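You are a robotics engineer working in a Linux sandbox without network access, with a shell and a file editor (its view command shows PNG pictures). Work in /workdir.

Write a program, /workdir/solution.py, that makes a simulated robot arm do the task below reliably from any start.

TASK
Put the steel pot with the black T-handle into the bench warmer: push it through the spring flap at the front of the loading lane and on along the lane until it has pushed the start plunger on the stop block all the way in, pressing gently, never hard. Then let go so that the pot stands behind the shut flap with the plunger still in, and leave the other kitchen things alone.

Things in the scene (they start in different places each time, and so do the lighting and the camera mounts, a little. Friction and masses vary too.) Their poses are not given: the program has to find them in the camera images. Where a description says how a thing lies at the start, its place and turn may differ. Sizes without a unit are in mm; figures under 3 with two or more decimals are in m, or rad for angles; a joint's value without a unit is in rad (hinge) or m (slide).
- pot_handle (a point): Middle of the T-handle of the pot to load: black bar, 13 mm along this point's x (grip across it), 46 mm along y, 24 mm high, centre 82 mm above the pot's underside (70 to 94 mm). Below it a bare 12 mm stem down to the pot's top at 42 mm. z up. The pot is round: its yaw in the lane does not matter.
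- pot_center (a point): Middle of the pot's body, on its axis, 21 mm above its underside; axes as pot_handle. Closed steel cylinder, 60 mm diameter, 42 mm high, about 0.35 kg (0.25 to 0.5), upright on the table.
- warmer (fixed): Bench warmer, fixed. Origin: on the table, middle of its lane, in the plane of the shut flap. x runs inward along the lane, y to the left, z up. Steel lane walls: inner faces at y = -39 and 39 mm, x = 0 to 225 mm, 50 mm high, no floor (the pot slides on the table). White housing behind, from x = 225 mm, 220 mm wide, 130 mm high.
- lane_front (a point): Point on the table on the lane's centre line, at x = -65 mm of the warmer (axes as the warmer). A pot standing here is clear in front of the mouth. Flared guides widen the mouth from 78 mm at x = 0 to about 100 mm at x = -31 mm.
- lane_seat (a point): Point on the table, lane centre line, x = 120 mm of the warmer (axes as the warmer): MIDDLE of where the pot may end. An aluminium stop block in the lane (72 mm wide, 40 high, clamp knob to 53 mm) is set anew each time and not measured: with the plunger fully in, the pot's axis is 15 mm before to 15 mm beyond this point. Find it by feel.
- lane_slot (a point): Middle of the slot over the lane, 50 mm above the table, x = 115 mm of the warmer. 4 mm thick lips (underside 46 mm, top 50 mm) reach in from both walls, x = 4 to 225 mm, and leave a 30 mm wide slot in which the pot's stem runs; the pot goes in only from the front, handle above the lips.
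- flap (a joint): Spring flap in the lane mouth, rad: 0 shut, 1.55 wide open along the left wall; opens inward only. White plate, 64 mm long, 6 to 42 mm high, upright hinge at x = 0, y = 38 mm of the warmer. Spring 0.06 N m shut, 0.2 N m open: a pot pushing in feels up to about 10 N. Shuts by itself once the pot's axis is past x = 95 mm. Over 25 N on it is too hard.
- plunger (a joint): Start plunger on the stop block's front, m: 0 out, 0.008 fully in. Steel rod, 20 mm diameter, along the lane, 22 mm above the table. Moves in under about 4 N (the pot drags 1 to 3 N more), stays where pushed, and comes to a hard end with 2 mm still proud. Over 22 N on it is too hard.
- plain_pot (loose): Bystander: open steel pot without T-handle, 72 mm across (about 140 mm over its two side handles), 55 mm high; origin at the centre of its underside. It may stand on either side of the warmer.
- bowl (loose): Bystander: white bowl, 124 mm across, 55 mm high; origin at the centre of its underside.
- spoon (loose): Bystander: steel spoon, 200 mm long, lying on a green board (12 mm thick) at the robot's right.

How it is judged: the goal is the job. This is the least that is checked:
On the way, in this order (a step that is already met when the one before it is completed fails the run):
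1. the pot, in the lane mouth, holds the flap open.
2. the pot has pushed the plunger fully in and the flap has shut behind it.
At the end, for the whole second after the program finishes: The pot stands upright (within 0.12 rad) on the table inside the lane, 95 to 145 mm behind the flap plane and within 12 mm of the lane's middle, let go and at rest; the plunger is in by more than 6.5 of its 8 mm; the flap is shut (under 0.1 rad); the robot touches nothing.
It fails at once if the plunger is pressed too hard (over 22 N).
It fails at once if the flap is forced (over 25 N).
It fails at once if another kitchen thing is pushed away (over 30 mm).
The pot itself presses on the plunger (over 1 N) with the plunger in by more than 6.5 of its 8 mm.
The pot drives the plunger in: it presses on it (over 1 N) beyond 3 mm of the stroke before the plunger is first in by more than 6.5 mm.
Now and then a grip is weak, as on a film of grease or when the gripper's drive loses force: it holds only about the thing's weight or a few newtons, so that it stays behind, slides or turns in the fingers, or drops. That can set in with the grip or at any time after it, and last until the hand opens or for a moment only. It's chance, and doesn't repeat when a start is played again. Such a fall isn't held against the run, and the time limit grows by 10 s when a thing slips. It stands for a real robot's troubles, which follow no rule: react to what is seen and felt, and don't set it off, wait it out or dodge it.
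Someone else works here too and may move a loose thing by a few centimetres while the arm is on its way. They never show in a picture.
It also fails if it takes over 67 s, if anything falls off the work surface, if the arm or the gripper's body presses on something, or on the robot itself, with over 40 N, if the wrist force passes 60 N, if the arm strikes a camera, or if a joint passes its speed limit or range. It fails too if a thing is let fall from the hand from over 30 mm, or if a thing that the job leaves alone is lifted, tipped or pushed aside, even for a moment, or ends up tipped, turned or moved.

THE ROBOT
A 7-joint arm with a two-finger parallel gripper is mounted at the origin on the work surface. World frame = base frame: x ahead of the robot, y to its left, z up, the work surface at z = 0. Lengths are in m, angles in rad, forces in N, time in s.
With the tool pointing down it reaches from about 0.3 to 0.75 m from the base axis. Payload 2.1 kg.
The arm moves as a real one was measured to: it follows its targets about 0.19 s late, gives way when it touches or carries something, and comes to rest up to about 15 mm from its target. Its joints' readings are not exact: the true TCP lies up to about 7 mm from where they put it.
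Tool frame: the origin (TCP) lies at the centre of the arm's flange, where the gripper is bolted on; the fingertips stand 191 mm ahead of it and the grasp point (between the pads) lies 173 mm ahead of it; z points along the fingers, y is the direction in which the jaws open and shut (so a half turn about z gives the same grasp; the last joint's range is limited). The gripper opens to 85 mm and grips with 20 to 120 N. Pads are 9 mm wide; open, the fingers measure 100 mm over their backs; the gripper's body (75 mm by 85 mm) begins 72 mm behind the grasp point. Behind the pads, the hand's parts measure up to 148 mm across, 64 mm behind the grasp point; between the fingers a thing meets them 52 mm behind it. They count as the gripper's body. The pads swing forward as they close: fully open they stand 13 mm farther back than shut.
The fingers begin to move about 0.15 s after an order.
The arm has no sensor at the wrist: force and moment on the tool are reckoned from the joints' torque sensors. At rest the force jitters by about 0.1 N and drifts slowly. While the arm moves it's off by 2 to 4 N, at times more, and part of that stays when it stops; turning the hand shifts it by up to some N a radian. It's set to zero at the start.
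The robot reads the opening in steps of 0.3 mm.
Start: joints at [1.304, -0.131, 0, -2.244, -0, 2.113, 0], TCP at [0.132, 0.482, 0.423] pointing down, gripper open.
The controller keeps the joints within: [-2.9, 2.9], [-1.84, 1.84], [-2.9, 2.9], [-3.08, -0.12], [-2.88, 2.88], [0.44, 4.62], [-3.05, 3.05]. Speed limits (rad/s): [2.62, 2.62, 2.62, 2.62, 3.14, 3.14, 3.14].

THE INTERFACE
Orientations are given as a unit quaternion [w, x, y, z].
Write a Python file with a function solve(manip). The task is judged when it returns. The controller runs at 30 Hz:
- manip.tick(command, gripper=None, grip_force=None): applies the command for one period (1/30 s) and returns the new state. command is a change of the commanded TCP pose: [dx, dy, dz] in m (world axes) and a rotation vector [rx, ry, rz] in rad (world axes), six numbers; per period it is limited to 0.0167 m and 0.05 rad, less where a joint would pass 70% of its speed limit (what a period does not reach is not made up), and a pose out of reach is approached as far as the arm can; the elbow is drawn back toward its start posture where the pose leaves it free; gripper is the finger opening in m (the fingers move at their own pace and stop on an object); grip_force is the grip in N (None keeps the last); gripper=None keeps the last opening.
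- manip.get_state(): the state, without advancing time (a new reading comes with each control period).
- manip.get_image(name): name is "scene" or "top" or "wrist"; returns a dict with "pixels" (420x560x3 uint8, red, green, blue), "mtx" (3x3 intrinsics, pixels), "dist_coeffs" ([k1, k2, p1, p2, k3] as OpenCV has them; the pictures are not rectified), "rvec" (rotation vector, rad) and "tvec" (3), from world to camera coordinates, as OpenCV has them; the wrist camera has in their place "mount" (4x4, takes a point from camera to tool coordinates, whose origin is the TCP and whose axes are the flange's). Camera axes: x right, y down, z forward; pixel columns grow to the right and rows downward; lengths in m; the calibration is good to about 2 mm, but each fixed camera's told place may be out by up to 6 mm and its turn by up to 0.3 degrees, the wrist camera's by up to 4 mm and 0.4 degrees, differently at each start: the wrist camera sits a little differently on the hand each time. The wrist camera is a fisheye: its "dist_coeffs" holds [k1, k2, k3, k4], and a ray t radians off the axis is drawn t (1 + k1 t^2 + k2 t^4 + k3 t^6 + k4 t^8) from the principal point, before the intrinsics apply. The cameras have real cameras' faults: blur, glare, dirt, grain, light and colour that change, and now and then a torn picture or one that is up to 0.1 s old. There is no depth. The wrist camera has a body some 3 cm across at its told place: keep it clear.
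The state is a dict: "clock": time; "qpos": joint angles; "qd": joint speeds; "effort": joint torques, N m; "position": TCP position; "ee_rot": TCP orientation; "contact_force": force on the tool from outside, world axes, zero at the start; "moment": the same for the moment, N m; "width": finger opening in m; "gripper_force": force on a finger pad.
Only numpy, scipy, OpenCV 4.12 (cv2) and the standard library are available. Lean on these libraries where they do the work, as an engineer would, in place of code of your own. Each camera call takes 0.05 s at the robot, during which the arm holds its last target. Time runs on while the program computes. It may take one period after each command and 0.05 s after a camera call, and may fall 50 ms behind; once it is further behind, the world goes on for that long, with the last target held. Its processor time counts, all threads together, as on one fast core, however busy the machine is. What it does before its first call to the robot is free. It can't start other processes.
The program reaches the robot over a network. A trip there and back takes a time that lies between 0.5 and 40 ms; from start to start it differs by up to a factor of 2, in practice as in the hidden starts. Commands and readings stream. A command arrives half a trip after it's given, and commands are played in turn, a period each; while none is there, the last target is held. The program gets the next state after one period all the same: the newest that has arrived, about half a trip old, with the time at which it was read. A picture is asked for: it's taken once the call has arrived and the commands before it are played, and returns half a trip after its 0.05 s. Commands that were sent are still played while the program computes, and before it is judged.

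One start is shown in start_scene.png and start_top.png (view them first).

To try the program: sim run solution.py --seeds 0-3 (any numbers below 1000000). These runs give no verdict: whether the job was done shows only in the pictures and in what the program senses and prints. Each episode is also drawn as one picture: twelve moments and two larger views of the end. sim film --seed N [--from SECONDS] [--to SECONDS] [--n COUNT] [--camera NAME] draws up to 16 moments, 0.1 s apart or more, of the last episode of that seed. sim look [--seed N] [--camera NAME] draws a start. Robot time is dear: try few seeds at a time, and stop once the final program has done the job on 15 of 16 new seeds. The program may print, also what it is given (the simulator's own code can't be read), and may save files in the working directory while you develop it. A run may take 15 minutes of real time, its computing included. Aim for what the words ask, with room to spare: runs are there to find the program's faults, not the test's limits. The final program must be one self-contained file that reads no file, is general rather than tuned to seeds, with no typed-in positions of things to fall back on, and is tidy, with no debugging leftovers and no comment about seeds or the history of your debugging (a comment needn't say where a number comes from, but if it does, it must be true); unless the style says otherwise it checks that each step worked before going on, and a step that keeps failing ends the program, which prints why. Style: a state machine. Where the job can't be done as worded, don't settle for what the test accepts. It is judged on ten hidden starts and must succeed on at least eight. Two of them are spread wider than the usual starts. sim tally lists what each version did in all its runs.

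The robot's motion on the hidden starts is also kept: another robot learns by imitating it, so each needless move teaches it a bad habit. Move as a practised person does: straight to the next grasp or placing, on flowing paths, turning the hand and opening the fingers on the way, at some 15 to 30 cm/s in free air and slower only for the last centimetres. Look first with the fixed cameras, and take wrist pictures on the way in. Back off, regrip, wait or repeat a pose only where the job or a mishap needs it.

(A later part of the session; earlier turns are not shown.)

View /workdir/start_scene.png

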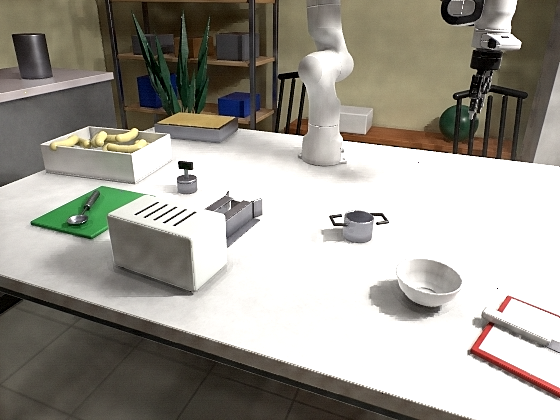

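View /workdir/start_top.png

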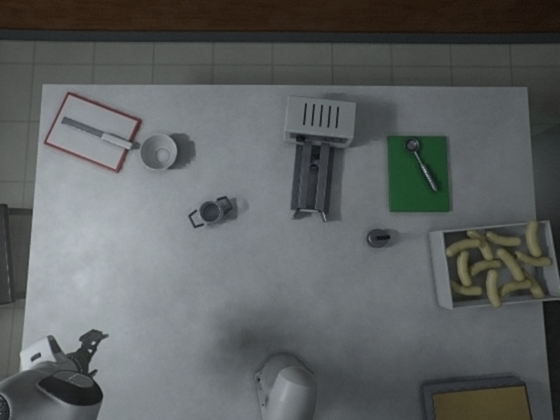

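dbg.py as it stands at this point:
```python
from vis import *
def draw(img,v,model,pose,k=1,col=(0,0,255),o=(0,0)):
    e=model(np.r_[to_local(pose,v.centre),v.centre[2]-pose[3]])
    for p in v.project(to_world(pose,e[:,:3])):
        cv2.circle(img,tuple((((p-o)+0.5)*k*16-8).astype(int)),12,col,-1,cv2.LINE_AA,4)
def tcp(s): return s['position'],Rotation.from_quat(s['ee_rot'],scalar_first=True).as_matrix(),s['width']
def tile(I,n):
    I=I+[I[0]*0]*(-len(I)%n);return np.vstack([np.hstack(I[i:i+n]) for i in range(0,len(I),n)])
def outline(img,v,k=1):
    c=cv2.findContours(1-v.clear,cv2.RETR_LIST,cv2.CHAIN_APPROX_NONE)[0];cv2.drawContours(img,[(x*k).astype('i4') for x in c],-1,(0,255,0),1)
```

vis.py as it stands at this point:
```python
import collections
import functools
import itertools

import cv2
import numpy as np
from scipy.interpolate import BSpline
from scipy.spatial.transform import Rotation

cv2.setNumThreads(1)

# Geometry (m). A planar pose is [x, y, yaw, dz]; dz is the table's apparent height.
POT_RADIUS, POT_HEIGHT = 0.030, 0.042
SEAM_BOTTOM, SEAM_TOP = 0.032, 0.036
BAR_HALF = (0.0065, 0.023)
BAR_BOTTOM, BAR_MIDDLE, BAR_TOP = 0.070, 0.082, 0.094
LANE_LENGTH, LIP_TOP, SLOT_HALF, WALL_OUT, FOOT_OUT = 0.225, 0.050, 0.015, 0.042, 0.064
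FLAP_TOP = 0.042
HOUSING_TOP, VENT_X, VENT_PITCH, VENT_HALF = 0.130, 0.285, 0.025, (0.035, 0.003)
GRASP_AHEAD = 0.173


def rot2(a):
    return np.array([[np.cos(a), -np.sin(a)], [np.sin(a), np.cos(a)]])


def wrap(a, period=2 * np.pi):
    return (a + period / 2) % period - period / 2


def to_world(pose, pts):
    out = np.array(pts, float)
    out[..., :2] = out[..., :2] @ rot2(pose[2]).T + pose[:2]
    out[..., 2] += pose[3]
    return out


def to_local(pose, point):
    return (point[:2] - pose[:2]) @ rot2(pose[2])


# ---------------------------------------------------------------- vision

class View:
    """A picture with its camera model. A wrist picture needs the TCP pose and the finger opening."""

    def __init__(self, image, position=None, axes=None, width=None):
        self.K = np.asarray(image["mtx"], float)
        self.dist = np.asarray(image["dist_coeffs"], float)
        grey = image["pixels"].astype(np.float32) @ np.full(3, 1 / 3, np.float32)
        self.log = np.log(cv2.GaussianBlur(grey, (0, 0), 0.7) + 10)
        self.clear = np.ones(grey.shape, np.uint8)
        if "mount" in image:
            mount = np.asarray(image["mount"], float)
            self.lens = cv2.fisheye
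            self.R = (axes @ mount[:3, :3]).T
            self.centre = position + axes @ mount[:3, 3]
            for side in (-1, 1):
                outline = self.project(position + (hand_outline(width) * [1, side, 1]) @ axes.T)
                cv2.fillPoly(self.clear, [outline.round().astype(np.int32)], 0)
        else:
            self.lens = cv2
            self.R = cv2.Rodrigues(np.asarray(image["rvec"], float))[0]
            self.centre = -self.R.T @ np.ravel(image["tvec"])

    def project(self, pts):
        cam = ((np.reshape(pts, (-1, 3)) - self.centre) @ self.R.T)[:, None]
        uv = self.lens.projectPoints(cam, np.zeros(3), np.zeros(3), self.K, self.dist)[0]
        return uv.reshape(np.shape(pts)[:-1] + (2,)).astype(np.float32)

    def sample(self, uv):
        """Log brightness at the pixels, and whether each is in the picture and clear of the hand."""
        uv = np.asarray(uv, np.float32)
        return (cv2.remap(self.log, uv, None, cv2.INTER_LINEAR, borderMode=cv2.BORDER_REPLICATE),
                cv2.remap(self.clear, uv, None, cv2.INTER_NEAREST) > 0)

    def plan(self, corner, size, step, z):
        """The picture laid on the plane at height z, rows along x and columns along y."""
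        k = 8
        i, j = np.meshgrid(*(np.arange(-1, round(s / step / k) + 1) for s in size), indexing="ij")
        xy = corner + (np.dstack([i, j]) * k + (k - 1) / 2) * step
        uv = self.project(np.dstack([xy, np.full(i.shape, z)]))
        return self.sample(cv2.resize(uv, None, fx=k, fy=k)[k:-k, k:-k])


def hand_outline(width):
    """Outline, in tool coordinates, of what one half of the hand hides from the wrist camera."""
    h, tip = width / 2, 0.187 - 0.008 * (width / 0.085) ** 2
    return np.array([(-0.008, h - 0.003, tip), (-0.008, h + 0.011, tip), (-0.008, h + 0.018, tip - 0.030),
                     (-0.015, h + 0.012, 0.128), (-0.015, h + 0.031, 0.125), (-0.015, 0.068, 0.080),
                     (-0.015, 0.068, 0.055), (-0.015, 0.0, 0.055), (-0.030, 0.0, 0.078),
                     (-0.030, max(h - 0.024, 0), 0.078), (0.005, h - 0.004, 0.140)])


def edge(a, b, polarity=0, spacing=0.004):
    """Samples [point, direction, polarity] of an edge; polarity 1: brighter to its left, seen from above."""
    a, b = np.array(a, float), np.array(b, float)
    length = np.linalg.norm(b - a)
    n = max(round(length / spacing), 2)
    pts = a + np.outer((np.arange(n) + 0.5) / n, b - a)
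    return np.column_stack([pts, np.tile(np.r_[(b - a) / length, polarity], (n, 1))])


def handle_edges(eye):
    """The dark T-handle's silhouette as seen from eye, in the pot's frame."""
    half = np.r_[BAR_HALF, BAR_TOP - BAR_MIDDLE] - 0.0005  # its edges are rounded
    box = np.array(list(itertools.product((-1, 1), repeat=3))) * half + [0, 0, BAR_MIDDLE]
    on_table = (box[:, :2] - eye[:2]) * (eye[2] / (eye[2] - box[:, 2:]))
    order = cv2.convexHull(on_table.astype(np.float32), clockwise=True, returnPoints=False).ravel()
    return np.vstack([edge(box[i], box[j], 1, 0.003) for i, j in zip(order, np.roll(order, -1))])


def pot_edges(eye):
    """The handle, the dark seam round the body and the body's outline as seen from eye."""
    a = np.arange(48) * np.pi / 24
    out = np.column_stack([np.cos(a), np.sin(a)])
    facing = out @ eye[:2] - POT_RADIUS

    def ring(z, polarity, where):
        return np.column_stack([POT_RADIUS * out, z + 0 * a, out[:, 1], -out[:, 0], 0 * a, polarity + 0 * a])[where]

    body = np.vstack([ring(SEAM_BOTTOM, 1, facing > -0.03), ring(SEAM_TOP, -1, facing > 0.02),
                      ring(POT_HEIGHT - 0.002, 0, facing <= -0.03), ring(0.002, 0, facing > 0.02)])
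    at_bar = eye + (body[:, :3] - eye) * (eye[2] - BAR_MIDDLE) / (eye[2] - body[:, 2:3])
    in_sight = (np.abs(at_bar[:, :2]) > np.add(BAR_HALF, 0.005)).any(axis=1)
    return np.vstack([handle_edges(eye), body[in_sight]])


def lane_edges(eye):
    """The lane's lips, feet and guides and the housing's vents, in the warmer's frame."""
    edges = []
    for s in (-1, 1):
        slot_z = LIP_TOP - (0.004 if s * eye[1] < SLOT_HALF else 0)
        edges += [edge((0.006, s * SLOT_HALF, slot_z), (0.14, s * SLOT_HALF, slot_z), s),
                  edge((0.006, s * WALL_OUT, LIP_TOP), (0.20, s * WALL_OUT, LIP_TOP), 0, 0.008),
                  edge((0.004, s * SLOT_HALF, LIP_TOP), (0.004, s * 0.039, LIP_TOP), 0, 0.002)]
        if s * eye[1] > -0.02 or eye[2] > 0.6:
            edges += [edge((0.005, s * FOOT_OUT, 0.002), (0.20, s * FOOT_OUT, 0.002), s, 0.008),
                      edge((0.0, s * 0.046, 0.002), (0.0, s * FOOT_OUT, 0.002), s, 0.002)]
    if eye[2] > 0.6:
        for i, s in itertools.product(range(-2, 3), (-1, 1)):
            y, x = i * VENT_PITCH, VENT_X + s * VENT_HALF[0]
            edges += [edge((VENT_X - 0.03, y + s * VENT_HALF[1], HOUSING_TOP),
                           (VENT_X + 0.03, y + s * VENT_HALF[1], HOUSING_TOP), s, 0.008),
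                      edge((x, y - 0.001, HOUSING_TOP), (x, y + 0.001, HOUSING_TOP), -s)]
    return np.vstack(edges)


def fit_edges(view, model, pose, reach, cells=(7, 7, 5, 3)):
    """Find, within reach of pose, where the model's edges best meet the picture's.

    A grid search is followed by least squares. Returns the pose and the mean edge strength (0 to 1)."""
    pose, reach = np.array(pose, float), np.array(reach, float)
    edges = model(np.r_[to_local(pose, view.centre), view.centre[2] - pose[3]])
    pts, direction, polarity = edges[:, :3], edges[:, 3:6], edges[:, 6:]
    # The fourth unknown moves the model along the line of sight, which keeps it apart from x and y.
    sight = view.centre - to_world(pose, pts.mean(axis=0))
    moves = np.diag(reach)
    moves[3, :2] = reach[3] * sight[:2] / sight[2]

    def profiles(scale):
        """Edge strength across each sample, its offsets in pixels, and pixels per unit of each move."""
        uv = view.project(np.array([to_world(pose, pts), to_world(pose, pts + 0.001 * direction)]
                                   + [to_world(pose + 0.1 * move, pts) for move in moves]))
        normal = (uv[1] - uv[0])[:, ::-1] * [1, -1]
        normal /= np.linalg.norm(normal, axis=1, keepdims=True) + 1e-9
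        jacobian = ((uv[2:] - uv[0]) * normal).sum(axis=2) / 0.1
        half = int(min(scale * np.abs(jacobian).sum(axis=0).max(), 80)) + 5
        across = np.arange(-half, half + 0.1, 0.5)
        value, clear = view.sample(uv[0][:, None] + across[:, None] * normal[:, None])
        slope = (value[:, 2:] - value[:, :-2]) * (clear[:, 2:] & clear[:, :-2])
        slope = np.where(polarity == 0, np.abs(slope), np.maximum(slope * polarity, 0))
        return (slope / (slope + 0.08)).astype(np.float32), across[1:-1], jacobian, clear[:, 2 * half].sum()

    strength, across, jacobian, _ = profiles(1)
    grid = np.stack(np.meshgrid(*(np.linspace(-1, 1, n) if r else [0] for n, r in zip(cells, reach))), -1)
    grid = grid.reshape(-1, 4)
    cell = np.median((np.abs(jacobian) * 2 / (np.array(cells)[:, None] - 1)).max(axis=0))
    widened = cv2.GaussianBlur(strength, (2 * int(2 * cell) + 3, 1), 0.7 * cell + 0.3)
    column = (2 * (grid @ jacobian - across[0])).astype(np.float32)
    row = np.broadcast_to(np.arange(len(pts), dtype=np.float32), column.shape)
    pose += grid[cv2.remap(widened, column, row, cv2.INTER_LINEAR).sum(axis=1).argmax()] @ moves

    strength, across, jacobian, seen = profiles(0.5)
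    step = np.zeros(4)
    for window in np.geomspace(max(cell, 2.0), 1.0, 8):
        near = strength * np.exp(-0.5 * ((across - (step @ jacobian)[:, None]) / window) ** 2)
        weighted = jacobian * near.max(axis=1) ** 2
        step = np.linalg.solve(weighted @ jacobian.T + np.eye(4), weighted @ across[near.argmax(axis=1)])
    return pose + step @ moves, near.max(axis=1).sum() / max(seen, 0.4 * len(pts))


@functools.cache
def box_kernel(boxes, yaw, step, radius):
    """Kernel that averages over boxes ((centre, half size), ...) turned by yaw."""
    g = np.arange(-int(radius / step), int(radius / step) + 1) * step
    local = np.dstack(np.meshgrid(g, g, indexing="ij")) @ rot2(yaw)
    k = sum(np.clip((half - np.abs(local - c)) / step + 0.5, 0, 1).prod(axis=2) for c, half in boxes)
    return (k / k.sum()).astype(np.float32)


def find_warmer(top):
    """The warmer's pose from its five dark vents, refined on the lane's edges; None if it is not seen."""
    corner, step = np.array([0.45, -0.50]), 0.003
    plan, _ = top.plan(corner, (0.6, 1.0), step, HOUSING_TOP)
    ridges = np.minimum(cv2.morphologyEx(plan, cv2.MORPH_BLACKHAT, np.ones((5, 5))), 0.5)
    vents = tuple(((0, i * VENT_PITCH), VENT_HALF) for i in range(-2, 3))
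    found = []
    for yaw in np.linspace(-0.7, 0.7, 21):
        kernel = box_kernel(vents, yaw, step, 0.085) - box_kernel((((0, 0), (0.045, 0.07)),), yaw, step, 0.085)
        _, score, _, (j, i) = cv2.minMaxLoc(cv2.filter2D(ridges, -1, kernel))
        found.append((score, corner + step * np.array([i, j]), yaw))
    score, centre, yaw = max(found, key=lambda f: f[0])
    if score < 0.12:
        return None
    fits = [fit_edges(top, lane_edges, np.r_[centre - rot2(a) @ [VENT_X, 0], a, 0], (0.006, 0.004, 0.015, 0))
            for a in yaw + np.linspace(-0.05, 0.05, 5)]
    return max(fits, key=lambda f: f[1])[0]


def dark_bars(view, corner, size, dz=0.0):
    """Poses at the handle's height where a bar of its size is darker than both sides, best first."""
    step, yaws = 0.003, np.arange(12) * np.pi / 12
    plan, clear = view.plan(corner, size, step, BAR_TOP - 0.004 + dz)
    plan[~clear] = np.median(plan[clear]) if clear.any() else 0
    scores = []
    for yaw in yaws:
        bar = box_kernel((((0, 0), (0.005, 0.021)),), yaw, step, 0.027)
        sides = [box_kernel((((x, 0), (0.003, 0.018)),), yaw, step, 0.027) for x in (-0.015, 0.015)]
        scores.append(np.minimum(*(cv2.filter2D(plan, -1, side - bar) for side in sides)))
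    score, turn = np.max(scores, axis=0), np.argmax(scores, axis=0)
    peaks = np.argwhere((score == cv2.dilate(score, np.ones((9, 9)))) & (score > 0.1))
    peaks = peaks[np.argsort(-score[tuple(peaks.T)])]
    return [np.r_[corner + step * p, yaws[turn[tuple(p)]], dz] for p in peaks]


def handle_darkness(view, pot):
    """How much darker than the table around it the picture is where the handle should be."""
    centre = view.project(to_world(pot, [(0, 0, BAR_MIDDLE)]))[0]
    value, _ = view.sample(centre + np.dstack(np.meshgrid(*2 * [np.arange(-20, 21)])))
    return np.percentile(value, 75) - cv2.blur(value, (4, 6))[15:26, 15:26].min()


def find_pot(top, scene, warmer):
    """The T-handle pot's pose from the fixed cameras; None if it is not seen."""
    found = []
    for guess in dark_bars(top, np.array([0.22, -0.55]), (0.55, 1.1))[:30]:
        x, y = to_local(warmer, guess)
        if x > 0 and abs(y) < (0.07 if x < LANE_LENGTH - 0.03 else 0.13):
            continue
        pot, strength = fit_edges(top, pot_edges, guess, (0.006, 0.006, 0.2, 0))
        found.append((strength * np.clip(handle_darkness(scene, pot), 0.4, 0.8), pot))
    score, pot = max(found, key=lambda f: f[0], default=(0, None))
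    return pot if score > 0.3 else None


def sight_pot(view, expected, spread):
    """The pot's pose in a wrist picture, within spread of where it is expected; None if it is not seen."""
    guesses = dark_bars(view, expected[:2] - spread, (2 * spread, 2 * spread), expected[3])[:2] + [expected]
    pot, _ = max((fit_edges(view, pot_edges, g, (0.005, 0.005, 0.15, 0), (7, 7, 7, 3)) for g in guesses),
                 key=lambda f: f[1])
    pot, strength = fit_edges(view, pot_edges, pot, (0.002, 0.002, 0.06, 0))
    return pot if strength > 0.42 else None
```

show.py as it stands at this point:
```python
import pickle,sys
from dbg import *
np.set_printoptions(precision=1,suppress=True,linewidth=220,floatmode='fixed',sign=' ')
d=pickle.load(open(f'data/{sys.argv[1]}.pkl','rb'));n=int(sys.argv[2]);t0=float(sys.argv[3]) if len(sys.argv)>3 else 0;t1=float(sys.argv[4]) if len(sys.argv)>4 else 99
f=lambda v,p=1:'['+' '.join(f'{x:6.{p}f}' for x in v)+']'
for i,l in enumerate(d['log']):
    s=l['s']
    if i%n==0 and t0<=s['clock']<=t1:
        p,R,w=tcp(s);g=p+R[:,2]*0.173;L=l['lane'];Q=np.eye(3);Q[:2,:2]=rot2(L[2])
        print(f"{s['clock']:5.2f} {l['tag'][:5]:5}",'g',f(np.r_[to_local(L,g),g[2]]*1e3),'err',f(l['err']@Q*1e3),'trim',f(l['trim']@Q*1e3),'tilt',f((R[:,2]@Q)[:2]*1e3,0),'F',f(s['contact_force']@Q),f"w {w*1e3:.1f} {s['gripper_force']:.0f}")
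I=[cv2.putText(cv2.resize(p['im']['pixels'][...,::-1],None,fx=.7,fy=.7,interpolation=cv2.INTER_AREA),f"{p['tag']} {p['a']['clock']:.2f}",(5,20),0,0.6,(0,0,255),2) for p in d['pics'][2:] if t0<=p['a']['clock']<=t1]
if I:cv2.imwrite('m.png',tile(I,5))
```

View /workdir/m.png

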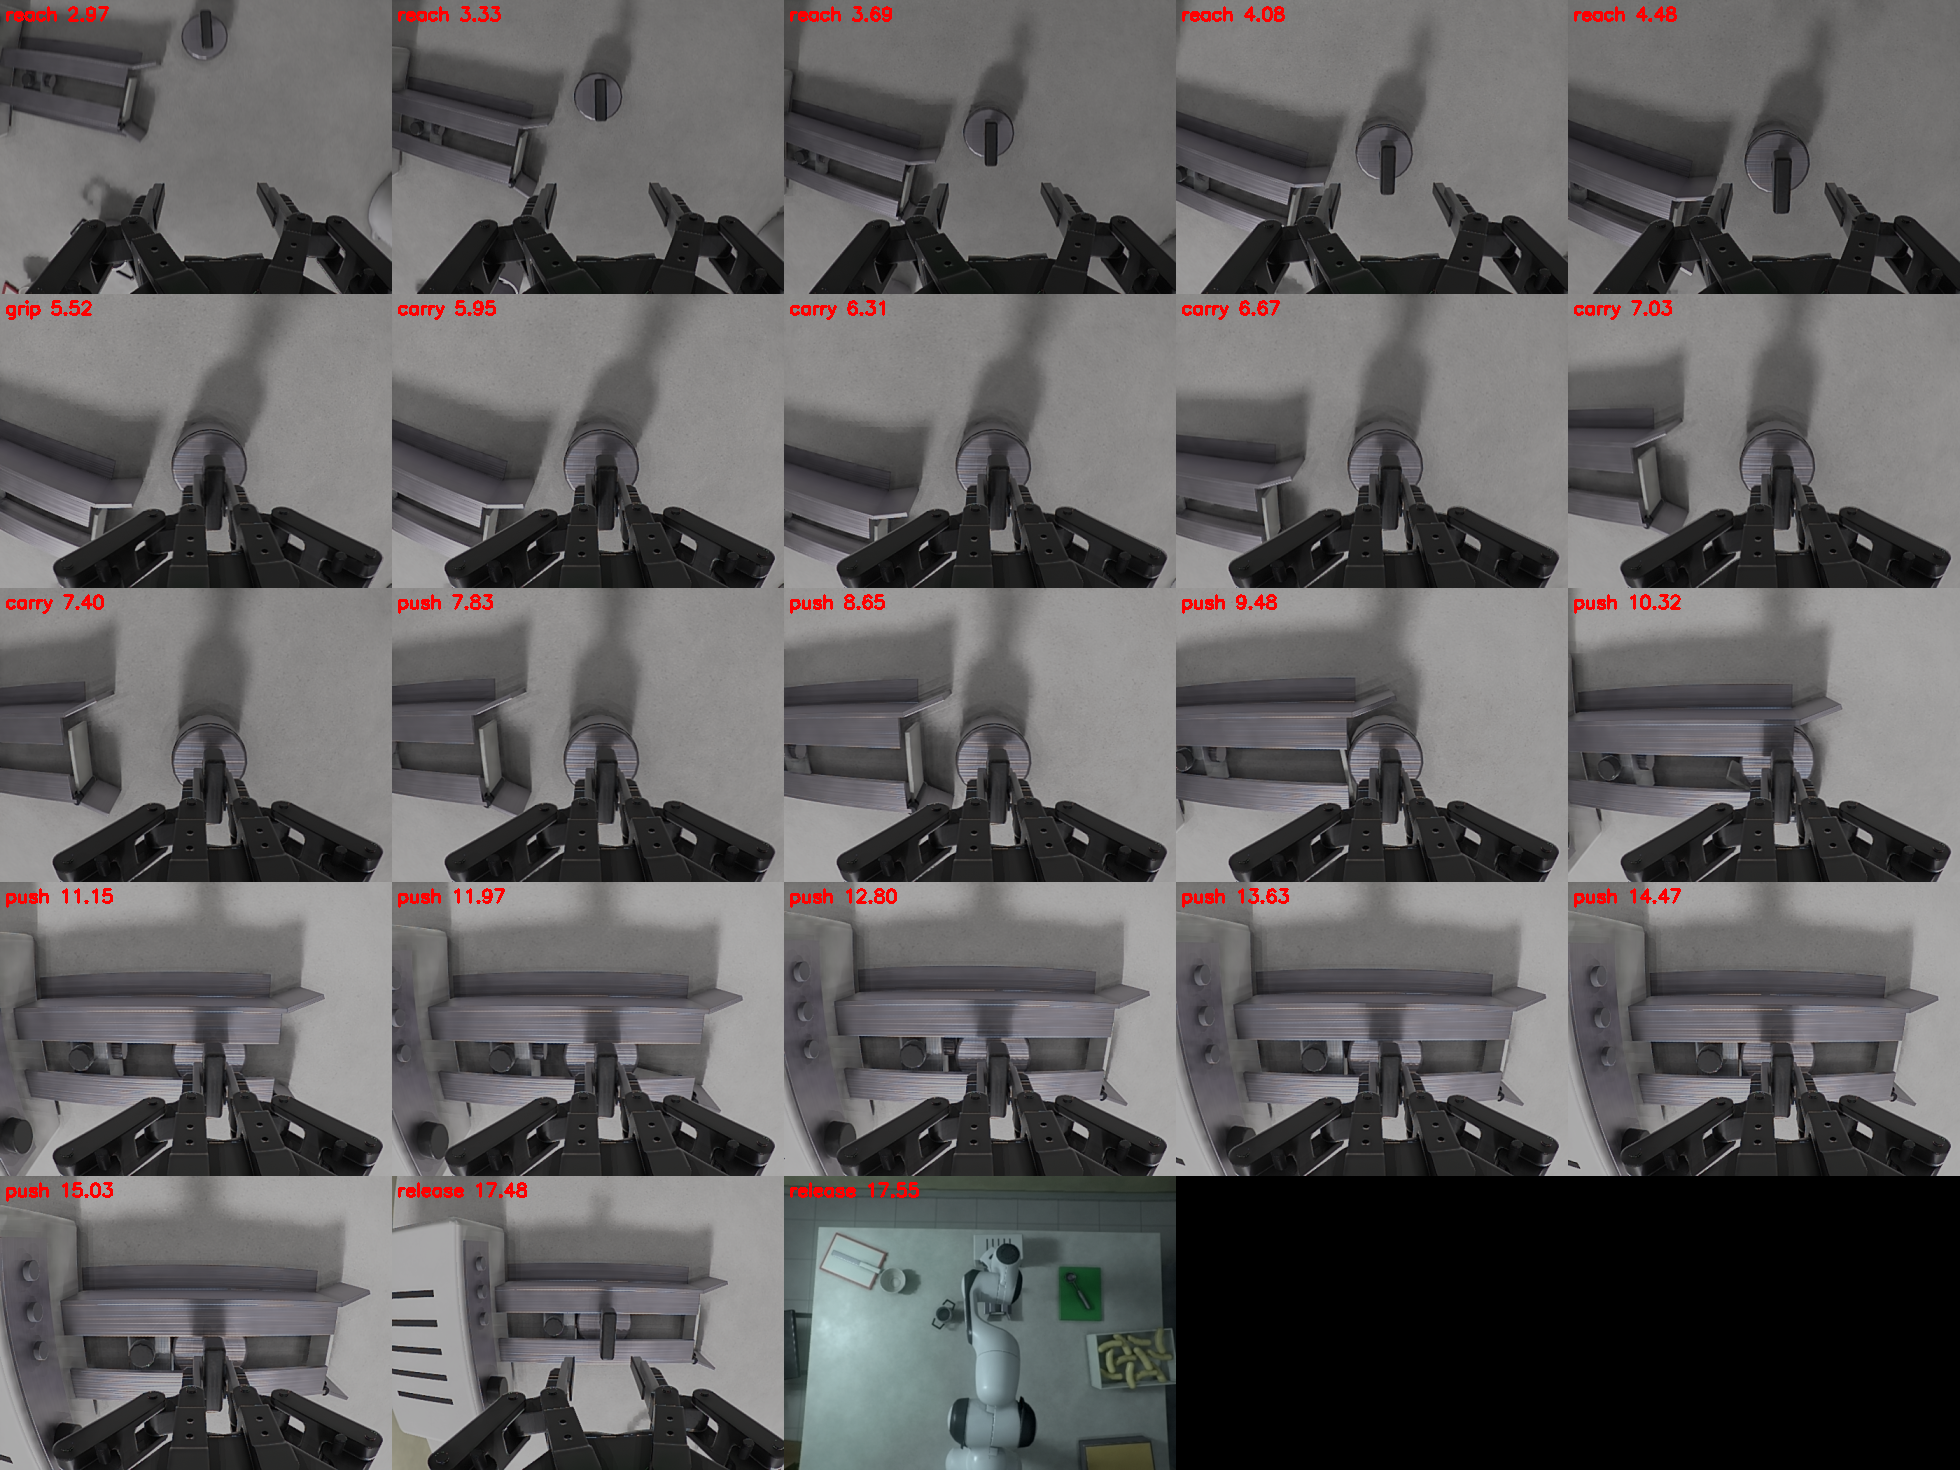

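```bash
cd /workdir; python3 - <<'E'
s=open('vis.py').read()
s=s.replace("""    widened = cv2.GaussianBlur(strength, (2 * int(2 * cell) + 3, 1), 0.7 * cell + 0.3)
""","""    widened = cv2.dilate(strength, np.ones((1, 2 * round(cell) + 1)))
""")
s=s.replace("slope / (slope + 0.08)","slope / (slope + 0.12)")
open('vis.py','w').write(s)
E
cat >> dbg.py <<'E'
def wview(p,lag=0.05):
    b,a=p['b'],p['a'];sh=1-lag/max(a['clock']-b['clock'],1e-3)
    pos=b['position']+sh*(a['position']-b['position']);R=Rotation.from_quat([b['ee_rot'],a['ee_rot']],scalar_first=True)
    ax=(Rotation.from_rotvec(sh*(R[1]*R[0].inv()).as_rotvec())*R[0]).as_matrix()
    return View(p['im'],pos,ax,a['width']),pos+0.173*ax[:,2],ax
E
cat > v8.py <<'E'
import pickle,sys
from dbg import *
np.set_printoptions(precision=4,suppress=True,linewidth=200)
d=pickle.load(open(f'data/{sys.argv[1]}.pkl','rb'));I=[]
w=find_warmer(View(d['pics'][0]['im']));print(w)
for p in d['pics']:
    if p['name']!='wrist':continue
    v,g,ax=wview(p)
    q,sc=fit_edges(v,lane_edges,w,(0.016,0.016,0.015,0.008),(13,13,3,3))
    print(p['tag'],round(p['a']['clock'],2),to_local(w,g),q,round(sc,2),end=' ')
    if p['tag'] in('reach','grip'):
        P=sight_pot(v,p['pot'],0.075)
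        if P is not None:print(*fit_edges(v,handle_edges,P,(0.003,0.003,0.06,0.01),(5,5,3,5)),*fit_edges(v,pot_edges,P,(0.003,0.003,0.06,0.01),(5,5,3,7)),end='')
    print()
    img=p['im']['pixels'][...,::-1].copy();draw(img,v,lane_edges,q);I.append(img)
cv2.imwrite('m.png',tile(I[4:16],4))
E
python3 v8.py r3
```

View /workdir/m.png

```text
[ 0.555  -0.06    0.0334  0.    ]
reach 2.97 [-0.1076  0.0261] [ 0.5573 -0.0616  0.0181  0.0158] 0.43 [ 0.4798 -0.1701  0.3163 -0.0139] 0.6765365252594082 [ 0.4789 -0.1641  0.3076  0.004 ] 0.4838694891667402
reach 3.33 [-0.0894 -0.0474] [ 0.558  -0.0609  0.0201  0.0126] 0.53 [ 0.4777 -0.1616  0.3121 -0.0077] 0.7409384040865559 [ 0.4792 -0.1624  0.3231  0.0067] 0.6404327585095395
reach 3.69 [-0.0815 -0.0876] [ 0.5573 -0.0623  0.0228  0.0166] 0.52 [ 0.4759 -0.1545  0.3082 -0.0144] 0.7529796793358559 [ 0.4789 -0.1605  0.3289  0.0049] 0.5229080724809334
reach 4.08 [-0.0752 -0.099 ] [ 0.5577 -0.0627  0.0265  0.0152] 0.54 [ 0.4766 -0.1566  0.3193 -0.0061] 0.6817111629461491 [ 0.4787 -0.16    0.327   0.0035] 0.5561798259755802
reach 4.48 [-0.0763 -0.0983] [ 0.5569 -0.0634  0.0343  0.0115] 0.51 [ 0.4753 -0.1545  0.3154 -0.0114] 0.6786337444227485 [ 0.4783 -0.1593  0.3376 -0.0005] 0.5704249187615222
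grip 5.52 [-0.0781 -0.0963] [ 0.5565 -0.0637  0.0358  0.0137] 0.55 [ 0.4774 -0.1539  0.3214 -0.0108] 0.4129547279572984 [ 0.4807 -0.1593  0.3319  0.0065] 0.5513688192502203
carry 5.95 [-0.0782 -0.0974] [ 0.557  -0.0639  0.0306  0.014 ] 0.54 
carry 6.31 [-0.0888 -0.1014] [ 0.5566 -0.0636  0.0359  0.0138] 0.52 
carry 6.67 [-0.1024 -0.0645] [ 0.5563 -0.0611  0.0278  0.0124] 0.44 
carry 7.03 [-0.1175 -0.0214] [ 0.5577 -0.0575  0.0243  0.0077] 0.47 
carry 7.4 [-0.1171  0.0013] [ 0.5573 -0.0579  0.029   0.0085] 0.52 
push 7.83 [-0.0963  0.0045] [ 0.5572 -0.0575  0.0298  0.0085] 0.53 
push 8.65 [-0.0646  0.0044] [ 0.5576 -0.0568  0.0285  0.0082] 0.54 
push 9.48 [-0.0206  0.0048] [ 0.5589 -0.056   0.0257  0.0084] 0.55 
push 10.32 [ 0.0197 -0.0003] [ 0.5601 -0.0555  0.0261  0.0092] 0.52 
push 11.15 [0.0608 0.0052] [ 0.5605 -0.0547  0.0246  0.0089] 0.51 
push 11.97 [0.0859 0.0055] [ 0.5621 -0.055   0.0258  0.0124] 0.51 
push 12.8 [0.1029 0.0099] [ 0.5603 -0.0542  0.0247  0.0083] 0.55 
push 13.63 [0.1111 0.0073] [ 0.5612 -0.0542  0.0235  0.0084] 0.54 
push 14.47 [0.1145 0.0059] [ 0.5621 -0.0544  0.0241  0.0095] 0.55 
push 15.03 [0.1149 0.0057] [ 0.5621 -0.0543  0.0242  0.0092] 0.55 
release 17.48 [0.1182 0.0047] [ 0.5606 -0.054   0.0234  0.0092] 0.55
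```

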